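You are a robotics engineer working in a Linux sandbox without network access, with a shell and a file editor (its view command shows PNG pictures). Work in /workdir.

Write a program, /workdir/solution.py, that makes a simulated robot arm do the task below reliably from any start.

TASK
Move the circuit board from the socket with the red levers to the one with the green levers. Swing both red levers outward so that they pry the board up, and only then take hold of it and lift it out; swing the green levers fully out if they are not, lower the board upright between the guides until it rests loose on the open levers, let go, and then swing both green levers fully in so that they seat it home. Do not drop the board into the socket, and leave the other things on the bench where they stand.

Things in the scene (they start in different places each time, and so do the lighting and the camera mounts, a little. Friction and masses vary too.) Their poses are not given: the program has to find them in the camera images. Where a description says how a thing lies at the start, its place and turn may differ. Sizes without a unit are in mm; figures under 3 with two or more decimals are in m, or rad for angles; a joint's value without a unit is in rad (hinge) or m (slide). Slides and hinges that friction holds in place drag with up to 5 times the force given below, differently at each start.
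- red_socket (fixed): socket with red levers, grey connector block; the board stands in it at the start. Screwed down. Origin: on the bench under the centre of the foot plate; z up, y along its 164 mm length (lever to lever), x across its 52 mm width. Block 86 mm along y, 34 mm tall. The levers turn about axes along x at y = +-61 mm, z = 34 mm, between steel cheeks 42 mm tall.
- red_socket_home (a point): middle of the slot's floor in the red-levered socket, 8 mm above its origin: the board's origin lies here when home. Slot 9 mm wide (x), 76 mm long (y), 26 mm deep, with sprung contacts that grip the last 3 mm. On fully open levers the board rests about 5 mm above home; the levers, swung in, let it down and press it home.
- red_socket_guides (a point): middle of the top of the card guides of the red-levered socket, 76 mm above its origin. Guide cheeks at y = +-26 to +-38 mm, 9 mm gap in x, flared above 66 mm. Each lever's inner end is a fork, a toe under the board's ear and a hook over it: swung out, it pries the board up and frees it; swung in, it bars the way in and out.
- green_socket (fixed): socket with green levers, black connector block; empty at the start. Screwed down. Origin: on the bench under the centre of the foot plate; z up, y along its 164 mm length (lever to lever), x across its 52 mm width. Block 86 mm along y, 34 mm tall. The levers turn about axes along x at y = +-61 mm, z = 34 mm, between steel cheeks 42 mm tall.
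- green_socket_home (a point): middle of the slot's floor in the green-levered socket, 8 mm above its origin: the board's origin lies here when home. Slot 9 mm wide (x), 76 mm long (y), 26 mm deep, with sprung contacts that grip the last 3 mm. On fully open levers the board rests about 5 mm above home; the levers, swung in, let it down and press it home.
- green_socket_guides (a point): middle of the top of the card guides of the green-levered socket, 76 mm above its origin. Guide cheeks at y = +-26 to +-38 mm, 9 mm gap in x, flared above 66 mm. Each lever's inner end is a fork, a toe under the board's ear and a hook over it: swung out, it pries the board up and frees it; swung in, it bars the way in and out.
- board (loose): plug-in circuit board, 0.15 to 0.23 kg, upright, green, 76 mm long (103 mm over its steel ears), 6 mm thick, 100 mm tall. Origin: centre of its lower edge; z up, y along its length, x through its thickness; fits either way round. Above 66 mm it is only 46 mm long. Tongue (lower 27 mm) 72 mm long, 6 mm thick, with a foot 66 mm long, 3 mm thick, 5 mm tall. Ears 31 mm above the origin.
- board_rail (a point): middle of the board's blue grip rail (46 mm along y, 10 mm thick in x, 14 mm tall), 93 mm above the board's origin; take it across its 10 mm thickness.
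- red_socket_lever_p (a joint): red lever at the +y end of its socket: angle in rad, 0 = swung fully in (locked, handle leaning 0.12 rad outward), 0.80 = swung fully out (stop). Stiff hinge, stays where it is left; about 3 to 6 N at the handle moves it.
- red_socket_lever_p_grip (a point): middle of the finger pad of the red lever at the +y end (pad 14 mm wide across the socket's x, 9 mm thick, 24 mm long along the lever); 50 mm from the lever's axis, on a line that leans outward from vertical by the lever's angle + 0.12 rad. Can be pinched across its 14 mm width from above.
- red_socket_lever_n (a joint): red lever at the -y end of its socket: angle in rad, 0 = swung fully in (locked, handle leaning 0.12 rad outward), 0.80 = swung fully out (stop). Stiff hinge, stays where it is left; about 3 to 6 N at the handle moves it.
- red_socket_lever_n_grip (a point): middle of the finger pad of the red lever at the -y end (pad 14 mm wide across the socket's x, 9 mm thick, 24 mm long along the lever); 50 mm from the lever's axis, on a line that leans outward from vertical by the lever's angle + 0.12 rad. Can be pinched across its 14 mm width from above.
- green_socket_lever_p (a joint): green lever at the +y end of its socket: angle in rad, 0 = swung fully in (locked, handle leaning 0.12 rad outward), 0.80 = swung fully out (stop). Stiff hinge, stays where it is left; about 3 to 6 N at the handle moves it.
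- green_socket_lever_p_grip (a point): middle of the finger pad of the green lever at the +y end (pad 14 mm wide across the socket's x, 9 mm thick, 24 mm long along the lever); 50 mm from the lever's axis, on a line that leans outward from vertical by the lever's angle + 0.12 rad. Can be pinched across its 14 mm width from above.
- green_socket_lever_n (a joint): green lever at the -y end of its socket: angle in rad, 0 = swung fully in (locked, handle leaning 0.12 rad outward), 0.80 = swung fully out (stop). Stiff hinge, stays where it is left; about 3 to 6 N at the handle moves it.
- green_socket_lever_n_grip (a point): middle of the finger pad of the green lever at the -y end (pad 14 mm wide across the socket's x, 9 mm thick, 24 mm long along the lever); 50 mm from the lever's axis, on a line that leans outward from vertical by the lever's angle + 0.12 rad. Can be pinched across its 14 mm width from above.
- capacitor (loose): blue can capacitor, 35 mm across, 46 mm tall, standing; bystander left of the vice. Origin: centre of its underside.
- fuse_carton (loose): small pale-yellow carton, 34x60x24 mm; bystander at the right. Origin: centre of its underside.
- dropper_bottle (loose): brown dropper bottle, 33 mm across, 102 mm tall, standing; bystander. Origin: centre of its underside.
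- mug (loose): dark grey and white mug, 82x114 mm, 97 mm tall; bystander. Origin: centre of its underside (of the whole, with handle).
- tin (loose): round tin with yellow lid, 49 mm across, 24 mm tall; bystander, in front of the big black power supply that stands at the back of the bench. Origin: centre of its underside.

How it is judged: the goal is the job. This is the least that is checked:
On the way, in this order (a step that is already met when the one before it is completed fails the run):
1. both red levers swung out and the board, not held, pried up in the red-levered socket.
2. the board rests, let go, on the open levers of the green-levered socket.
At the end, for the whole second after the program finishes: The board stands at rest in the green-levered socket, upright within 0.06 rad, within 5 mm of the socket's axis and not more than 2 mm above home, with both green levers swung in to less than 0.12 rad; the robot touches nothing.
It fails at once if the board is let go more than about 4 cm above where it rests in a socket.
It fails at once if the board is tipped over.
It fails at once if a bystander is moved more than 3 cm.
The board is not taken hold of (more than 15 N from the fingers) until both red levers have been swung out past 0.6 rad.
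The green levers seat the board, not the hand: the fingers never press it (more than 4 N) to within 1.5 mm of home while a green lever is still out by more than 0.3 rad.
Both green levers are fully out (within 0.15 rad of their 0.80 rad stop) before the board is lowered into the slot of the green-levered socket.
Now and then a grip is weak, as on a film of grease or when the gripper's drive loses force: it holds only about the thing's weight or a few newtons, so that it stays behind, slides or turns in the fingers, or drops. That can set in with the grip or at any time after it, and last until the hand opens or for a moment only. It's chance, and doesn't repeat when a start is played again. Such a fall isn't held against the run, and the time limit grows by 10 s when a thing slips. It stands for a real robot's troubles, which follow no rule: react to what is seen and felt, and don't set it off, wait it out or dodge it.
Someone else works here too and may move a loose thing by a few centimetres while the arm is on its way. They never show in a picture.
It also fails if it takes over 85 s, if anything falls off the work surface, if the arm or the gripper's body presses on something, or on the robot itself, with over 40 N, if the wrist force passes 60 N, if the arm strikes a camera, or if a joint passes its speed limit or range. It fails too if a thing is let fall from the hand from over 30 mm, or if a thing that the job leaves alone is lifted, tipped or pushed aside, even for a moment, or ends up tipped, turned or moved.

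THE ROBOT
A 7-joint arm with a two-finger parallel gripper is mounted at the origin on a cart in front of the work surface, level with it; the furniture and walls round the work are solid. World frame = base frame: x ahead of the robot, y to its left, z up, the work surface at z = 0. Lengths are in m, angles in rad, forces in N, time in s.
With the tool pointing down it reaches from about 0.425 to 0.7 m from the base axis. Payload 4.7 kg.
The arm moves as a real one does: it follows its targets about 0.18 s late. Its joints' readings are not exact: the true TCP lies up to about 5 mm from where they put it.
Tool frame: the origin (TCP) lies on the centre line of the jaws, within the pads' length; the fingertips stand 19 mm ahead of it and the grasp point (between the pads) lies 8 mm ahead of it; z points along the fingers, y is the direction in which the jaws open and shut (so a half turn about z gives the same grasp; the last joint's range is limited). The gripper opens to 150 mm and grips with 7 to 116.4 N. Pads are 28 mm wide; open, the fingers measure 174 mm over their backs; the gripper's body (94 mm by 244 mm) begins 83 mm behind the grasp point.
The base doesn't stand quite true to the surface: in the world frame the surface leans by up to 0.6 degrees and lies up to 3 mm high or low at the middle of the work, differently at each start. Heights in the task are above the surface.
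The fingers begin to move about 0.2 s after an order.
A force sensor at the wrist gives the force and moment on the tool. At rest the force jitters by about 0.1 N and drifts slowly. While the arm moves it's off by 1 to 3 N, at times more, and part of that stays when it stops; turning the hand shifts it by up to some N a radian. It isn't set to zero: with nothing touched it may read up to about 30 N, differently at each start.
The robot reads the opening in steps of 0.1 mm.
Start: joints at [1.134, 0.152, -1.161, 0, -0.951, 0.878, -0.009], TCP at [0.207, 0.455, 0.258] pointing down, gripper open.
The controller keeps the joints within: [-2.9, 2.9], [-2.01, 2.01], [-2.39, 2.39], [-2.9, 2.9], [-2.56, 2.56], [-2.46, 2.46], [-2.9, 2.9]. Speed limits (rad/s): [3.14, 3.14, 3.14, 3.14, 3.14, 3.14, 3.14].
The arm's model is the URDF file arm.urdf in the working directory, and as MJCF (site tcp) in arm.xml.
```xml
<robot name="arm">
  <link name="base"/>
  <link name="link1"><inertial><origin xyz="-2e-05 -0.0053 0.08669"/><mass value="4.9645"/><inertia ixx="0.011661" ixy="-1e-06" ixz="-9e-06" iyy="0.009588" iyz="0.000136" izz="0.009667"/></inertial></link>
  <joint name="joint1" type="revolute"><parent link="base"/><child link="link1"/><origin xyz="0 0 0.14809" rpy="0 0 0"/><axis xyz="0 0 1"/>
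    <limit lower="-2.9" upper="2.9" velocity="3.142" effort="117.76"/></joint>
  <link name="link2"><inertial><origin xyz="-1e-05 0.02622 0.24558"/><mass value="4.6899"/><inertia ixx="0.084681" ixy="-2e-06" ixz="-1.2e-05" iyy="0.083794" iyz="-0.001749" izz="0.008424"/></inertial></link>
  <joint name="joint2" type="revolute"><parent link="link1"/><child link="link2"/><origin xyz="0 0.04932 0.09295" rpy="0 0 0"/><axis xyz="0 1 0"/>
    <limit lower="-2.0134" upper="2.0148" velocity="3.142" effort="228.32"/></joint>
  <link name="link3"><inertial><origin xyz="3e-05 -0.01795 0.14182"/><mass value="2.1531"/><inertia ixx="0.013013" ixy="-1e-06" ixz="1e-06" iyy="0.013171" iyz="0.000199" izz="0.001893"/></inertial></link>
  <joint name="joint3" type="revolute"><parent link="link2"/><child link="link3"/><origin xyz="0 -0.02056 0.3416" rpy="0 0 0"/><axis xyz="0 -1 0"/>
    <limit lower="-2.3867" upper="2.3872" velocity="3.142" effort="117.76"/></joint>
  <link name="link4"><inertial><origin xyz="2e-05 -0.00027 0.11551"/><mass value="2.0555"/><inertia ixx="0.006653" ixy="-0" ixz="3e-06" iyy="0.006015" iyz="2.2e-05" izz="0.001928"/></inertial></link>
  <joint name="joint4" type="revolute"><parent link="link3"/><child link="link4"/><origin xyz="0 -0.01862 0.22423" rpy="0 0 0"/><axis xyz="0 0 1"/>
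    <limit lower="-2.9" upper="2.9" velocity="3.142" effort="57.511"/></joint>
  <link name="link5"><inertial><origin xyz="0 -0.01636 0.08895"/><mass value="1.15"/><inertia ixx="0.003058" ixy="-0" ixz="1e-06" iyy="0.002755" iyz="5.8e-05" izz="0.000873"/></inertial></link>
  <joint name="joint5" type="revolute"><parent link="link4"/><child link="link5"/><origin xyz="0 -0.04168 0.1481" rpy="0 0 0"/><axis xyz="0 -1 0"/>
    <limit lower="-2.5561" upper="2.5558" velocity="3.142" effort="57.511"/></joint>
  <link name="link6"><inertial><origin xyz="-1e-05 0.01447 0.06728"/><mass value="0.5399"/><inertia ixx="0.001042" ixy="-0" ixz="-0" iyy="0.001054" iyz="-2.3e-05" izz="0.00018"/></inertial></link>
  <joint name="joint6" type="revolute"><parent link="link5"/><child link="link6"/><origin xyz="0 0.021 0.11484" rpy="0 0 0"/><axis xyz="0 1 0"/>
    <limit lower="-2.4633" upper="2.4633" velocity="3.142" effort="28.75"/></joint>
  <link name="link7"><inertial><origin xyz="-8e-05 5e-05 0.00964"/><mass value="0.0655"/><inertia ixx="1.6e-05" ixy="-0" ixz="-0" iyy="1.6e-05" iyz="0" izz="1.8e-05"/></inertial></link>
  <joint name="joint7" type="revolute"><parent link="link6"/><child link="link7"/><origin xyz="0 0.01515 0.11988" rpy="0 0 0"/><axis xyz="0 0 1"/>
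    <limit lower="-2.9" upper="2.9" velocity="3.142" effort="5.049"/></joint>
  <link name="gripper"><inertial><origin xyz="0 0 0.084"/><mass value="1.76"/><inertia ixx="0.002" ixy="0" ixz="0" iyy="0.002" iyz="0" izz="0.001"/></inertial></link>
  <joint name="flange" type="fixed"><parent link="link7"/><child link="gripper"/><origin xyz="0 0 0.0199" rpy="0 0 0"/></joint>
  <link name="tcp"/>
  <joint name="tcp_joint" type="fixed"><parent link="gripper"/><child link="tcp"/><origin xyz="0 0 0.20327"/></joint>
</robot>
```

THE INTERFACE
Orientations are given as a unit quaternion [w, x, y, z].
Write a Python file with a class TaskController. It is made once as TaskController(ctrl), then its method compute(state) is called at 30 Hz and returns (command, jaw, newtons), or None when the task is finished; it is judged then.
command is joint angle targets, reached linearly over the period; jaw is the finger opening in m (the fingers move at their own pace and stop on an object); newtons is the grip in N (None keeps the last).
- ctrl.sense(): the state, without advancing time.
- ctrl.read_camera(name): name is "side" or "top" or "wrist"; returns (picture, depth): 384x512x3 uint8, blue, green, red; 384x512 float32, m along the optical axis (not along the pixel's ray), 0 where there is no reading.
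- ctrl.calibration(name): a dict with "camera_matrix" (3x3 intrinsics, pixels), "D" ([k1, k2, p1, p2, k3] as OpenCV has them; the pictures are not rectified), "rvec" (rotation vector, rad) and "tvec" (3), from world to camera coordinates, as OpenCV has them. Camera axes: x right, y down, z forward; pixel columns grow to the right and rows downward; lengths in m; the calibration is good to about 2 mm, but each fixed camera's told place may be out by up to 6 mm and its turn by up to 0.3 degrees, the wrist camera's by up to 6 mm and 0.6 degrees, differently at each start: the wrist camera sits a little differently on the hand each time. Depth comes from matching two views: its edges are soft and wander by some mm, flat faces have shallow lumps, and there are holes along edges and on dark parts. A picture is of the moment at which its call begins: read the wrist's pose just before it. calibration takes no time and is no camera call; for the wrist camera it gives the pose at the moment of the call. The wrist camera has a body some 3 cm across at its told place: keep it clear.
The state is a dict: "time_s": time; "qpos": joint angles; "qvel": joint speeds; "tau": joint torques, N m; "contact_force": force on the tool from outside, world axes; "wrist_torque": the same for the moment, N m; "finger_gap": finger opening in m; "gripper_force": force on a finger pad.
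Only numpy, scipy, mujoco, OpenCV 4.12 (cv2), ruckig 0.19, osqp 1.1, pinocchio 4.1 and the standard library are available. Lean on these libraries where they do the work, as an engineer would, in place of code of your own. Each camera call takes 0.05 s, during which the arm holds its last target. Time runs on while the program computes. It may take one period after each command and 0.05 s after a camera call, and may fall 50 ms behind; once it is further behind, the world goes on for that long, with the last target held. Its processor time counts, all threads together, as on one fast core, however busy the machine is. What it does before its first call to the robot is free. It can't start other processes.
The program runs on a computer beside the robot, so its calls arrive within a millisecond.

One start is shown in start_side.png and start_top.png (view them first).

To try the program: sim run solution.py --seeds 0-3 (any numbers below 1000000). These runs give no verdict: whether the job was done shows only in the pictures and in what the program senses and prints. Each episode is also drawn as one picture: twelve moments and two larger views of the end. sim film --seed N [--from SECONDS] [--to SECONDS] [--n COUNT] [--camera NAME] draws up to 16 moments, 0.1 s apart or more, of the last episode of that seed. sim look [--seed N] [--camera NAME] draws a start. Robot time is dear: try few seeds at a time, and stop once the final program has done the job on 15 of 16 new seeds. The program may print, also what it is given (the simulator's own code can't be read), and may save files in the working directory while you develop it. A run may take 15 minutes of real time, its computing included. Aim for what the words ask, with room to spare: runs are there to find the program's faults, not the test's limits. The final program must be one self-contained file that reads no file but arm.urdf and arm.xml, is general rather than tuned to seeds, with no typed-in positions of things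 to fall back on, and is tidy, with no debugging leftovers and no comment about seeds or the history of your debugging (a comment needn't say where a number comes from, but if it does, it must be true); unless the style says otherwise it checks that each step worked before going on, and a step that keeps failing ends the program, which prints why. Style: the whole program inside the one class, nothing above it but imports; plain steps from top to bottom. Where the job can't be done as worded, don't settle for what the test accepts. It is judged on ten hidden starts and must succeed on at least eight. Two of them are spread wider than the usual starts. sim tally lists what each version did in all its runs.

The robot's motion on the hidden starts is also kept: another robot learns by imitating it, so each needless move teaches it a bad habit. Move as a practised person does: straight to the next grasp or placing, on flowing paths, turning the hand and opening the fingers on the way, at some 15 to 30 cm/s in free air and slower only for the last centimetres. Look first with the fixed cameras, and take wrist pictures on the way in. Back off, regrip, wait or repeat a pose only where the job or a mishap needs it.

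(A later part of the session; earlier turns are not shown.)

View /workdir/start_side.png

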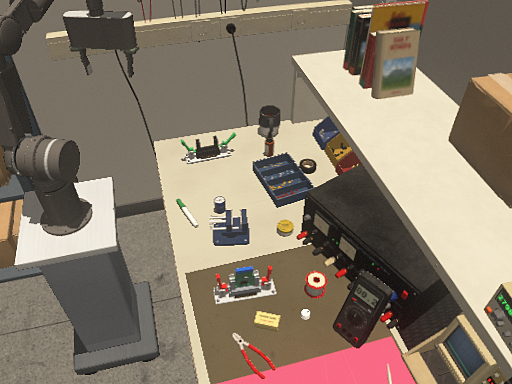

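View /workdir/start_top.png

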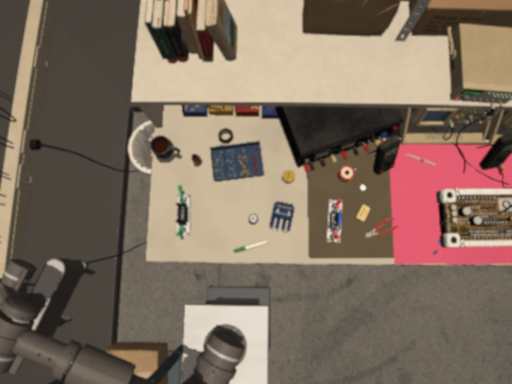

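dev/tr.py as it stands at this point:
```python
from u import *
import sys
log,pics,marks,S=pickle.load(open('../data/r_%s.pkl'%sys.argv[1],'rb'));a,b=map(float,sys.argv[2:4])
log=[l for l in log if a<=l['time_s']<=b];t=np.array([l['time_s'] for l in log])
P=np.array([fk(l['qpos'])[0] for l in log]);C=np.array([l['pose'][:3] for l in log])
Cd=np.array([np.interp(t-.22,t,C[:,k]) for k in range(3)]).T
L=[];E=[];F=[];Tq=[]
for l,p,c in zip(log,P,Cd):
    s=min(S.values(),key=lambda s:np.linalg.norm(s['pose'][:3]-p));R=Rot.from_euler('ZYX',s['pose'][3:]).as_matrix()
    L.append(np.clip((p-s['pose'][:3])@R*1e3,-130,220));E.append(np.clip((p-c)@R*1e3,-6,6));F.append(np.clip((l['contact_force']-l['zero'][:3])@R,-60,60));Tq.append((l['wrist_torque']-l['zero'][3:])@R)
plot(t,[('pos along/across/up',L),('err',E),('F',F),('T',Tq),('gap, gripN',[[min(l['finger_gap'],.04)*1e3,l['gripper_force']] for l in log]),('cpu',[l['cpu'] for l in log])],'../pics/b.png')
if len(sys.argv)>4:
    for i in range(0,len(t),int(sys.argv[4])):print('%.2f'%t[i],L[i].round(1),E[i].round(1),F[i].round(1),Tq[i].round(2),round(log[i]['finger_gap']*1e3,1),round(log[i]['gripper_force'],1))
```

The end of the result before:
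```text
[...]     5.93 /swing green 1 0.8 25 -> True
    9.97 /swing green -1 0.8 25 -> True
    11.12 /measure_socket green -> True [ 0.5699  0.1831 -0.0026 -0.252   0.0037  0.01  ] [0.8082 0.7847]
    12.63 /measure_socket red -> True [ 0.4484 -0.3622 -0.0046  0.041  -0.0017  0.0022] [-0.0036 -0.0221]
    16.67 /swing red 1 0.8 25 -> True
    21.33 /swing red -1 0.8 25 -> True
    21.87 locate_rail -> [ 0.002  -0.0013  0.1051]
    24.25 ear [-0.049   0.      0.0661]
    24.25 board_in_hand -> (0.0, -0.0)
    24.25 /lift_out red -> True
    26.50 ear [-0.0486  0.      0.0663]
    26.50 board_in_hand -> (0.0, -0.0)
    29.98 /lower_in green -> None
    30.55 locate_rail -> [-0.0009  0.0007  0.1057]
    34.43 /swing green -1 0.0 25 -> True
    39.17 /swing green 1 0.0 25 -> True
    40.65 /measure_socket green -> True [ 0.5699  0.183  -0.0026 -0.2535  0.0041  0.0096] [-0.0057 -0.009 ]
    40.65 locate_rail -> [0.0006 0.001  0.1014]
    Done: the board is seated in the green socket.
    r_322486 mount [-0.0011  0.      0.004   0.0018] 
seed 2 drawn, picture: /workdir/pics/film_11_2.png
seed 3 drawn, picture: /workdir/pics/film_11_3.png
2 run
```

```bash
cd /workdir/dev; python3 tr.py 318973 23.6 25 1;python3 tr.py 318973 33.2 34.5 2; python3 tr.py 318973 3 26; cp ../pics/b.png ../pics/a.png; python3 tr.py 322486 22 41
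```

View /workdir/pics/a.png

View /workdir/pics/b.png

```text
23.62 [ -2.2   3.1 114.1] [-3.5  2.7  4.1] [-0.1  0.4  0.5] [0.   0.05 0.  ] 34.0 0.0
23.65 [ -2.8   3.1 113.1] [-4.1  2.6  3.1] [-0.7 -0.  -0. ] [-0.02  0.07 -0.  ] 34.0 0.0
23.68 [ -2.5   3.3 112.5] [-3.8  2.8  2.5] [-0.3  0.7  0.3] [0.06 0.02 0.  ] 34.0 0.0
23.72 [ -1.9   3.2 112. ] [-3.1  2.7  2. ] [0.3 0.1 0.5] [ 0.02 -0.07 -0.  ] 34.0 0.0
23.75 [ -1.2   2.8 111.6] [-2.5  2.4  1.7] [0.8 0.1 0.3] [-0.02 -0.08 -0.  ] 34.0 0.0
23.78 [ -0.8   2.5 111.4] [-2.1  2.   1.4] [ 0.  -0.3  0.5] [-0.   -0.03  0.  ] 34.0 0.0
23.82 [ -0.5   2.2 111.1] [-1.8  1.7  1.1] [ 0.  -0.5  0.3] [-0.01 -0.02 -0.  ] 34.0 0.0
23.85 [ -0.2   1.9 110.9] [-1.5  1.4  0.9] [ 0.1 -0.5  0.1] [-0.02 -0.   -0.  ] 34.0 0.0
23.88 [  0.    1.6 110.7] [-1.3  1.2  0.7] [-0.1 -0.  -0.1] [-0.01  0.01  0.  ] 31.5 0.0
23.92 [  0.3   1.4 110.6] [-1.   1.   0.6] [-0.3 -0.3 -0. ] [ 0.    0.01 -0.  ] 26.5 0.0
23.95 [  0.5   1.2 110.5] [-0.8  0.8  0.5] [-0.1 -0.  -0.1] [-0. -0. -0.] 20.4 0.0
23.98 [  0.6   1.1 110.4] [-0.7  0.6  0.4] [-0.2  0.1 -0.2] [-0.  0.  0.] 13.6 0.0
24.02 [  0.8   1.  110.4] [-0.5  0.5  0.4] [-0.1  0.   0.3] [0.05 0.08 0.01] 9.8 60.0
24.05 [  0.9   0.9 110.4] [-0.4  0.4  0.4] [-0.4  0.4  0.3] [0.07 0.12 0.  ] 9.8 60.0
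24.08 [  0.9   0.9 110.4] [-0.4  0.4  0.4] [-0.7  0.8  0.7] [0.11 0.19 0.01] 9.8 60.0
24.12 [  0.9   0.8 110.3] [-0.3  0.3  0.4] [-0.8  0.9  0.9] [ 0.13  0.22 -0.  ] 9.8 60.0
24.15 [  1.    0.8 110.3] [-0.3  0.3  0.4] [-0.9  0.9  1. ] [0.14 0.26 0.01] 9.8 60.0
24.18 [  1.    0.7 110.3] [-0.3  0.3  0.4] [-1.   1.1  1.2] [0.16 0.29 0.  ] 9.8 60.0
24.22 [  1.    0.7 110.3] [-0.2  0.2  0.3] [-0.5  0.3  1.2] [ 0.02  0.18 -0.01] 9.8 44.9
24.25 [  1.1   0.6 110.3] [-0.2  0.1  0.3] [-0.8  0.5  0.8] [ 0.07  0.21 -0.  ] 9.9 14.2
24.28 [  1.2   0.6 110.3] [-0.1  0.1  0.3] [-0.5  0.7  0.3] [0.1  0.12 0.  ] 9.9 8.1
24.32 [  1.2   0.5 110.3] [-0.1  0.1  0.2] [-0.4  0.6  0.1] [0.11 0.11 0.  ] 9.9 7.0
24.35 [  1.2   0.5 110.3] [-0.1  0.  -0.2] [-0.4  0.6 -0. ] [0.14 0.07 0.  ] 9.9 6.8
24.38 [  1.2   0.4 110.3] [-0.1 -0.1 -1. ] [-0.3  0.7  0. ] [0.15 0.07 0.01] 9.9 6.7
24.42 [  1.2   0.4 110.3] [-0.1 -0.1 -2.2] [-0.3  0.7  0.1] [0.15 0.08 0.  ] 9.9 6.7
24.45 [  1.1   0.2 110.3] [-0.2 -0.3 -3.7] [ 0.9  1.5 -1. ] [ 0.24 -0.11  0.  ] 9.9 6.7
24.48 [  0.4  -0.5 110.6] [-0.9 -1.  -5.1] [ 0.6  1.8 -1.2] [ 0.43 -0.1  -0.01] 10.1 6.7
24.52 [ -0.4  -1.1 111.3] [-1.7 -1.6 -6. ] [-0.1  1.  -2.2] [ 0.43 -0.02  0.01] 10.2 6.7
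24.55 [ -0.8  -1.3 112.8] [-2.  -1.8 -6. ] [-0.1  1.5 -1.6] [ 0.5   0.06 -0.01] 10.2 6.7
24.58 [ -0.6  -1.2 114.9] [-1.9 -1.6 -5.8] [-0.2  1.5 -1.8] [ 0.5   0.05 -0.01] 10.2 6.7
24.62 [ -0.2  -0.9 117.2] [-1.5 -1.4 -5. ] [ 0.3  1.9 -1.9] [ 0.47  0.   -0.  ] 10.2 6.7
24.65 [  0.1  -0.6 119.6] [-1.2 -1.  -4. ] [ 1.1  1.4 -1.3] [ 0.42 -0.02 -0.01] 10.1 6.7
24.68 [  0.2  -0.5 122. ] [-1.1 -0.9 -2.9] [ 0.3  1.3 -1.9] [ 0.31 -0.01 -0.01] 10.1 6.7
24.72 [  0.1  -0.6 124.5] [-1.2 -1.1 -1.6] [-0.   0.1 -2.4] [ 0.23  0.   -0.01] 9.9 6.7
24.75 [  0.   -0.7 127.4] [-1.3 -1.2 -0.3] [-0.2  0.4 -2.5] [ 0.11 -0.01 -0.01] 9.9 6.7
24.78 [ -0.1  -0.7 130.7] [-1.4 -1.2  0.8] [ 0.2  0.9 -2. ] [ 0.04  0.02 -0.01] 9.8 6.7
24.82 [ -0.   -0.7 134.5] [-1.3 -1.2  1.6] [-1.   0.9 -1.7] [-0.01  0.03  0.  ] 6.1 0.0
24.85 [  0.2  -0.5 138.7] [-1.1 -1.   2.2] [-0.   0.8 -1.1] [-0.01  0.01  0.  ] 3.0 0.0
24.88 [  0.5  -0.2 143. ] [-0.8 -0.7  2.2] [-0.5  1.2  0. ] [0.01 0.03 0.  ] 1.5 0.0
24.92 [  1.    0.2 147. ] [-0.3 -0.3  1.5] [-0.2  0.9  0.1] [0.01 0.01 0.  ] 0.7 0.0
24.95 [  1.4   0.5 150.2] [ 0.1 -0.  -0.2] [0.2 1.7 0.4] [ 0.01 -0.01 -0.  ] 0.5 0.0
24.98 [  1.6   0.7 152.4] [ 0.3  0.2 -3. ] [-0.1  1.   1. ] [ 0.02 -0.02 -0.01] 0.5 0.0
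33.20 [  4.    1.8 119.4] [2.9 1.7 6. ] [-0.7  1.3 -1.7] [0.15 0.16 0.  ] 34.0 0.0
33.27 [  1.3   0.3 115.3] [0.2 0.2 5.4] [ 0.7 -0.6 -0.7] [-0.07 -0.04  0.  ] 34.0 0.0
33.33 [ -0.1  -0.2 113.1] [-1.2 -0.3  3.2] [-1.1  0.3  0.5] [-0.02  0.05 -0.  ] 34.0 0.0
33.40 [  0.1   0.8 111.9] [-1.   0.7  2. ] [0.1 0.3 0.5] [ 0.02 -0.05  0.01] 34.0 0.0
33.47 [ -0.    1.2 111.3] [-1.1  1.1  1.4] [0.2 0.  0.6] [ 0.01 -0.    0.  ] 34.0 0.0
33.53 [ -0.3   1.4 110.8] [-1.4  1.3  0.9] [-0.4 -0.1  0.1] [-0.    0.01 -0.  ] 34.0 0.0
33.60 [ -0.4   1.6 110.5] [-1.5  1.5  0.6] [-0.1  0.1  0. ] [-0. -0.  0.] 26.5 0.0
33.67 [ -0.5   1.7 110.3] [-1.6  1.6  0.4] [-0.   0.   0.1] [0.   0.   0.01] 13.6 0.0
33.73 [ -0.4   1.7 110.3] [-1.5  1.5  0.4] [ 0.3 -0.4  0.5] [-0.02  0.02  0.  ] 9.6 59.9
33.80 [ -0.3   1.6 110.2] [-1.4  1.4  0.3] [-0.7  0.4  1.1] [0.12 0.18 0.  ] 9.6 59.9
33.87 [ -0.    1.1 110.2] [-1.1  0.9  0.3] [-0.5 -1.3  0.9] [-0.06  0.12  0.01] 9.8 44.9
33.93 [  0.4   0.8 110.1] [-0.7  0.7  0.3] [-0.6  0.5  0. ] [0.18 0.17 0.01] 9.9 7.9
34.00 [  0.7   0.4 110.1] [-0.4  0.3  0.1] [-0.2  0.  -0. ] [0.13 0.11 0.  ] 9.9 6.6
34.07 [  0.8   0.  110.1] [-0.3 -0.1 -1. ] [0.1 0.5 0.3] [ 0.17  0.08 -0.02] 9.9 6.6
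34.13 [  0.9  -0.2 110.2] [-0.2 -0.3 -3.7] [ 1.1  1.9 -0.7] [ 0.4  -0.08 -0.01] 10.1 6.6
34.20 [ -0.3  -1.5 111.3] [-1.4 -1.7 -5.9] [ 0.3  1.2 -1.8] [ 0.42 -0.02 -0.06] 10.3 6.6
34.27 [ -0.5  -1.7 114.8] [-1.6 -1.8 -5.7] [ 1.5  1.8 -1.2] [ 0.48  0.02 -0.01] 10.3 6.5
34.33 [  0.1  -1.1 119.5] [-0.9 -1.2 -4. ] [0.3 1.6 0.4] [ 0.45 -0.02 -0.02] 10.2 6.6
34.40 [  0.2  -1.1 124.5] [-0.9 -1.2 -1.5] [-0.2  1.  -0.5] [ 0.24 -0.   -0.03] 10.1 6.6
34.47 [  0.1  -1.4 130.6] [-1.  -1.6  0.9] [ 0.3 -0.  -1.7] [ 0.04  0.01 -0.02] 9.8 6.5
```

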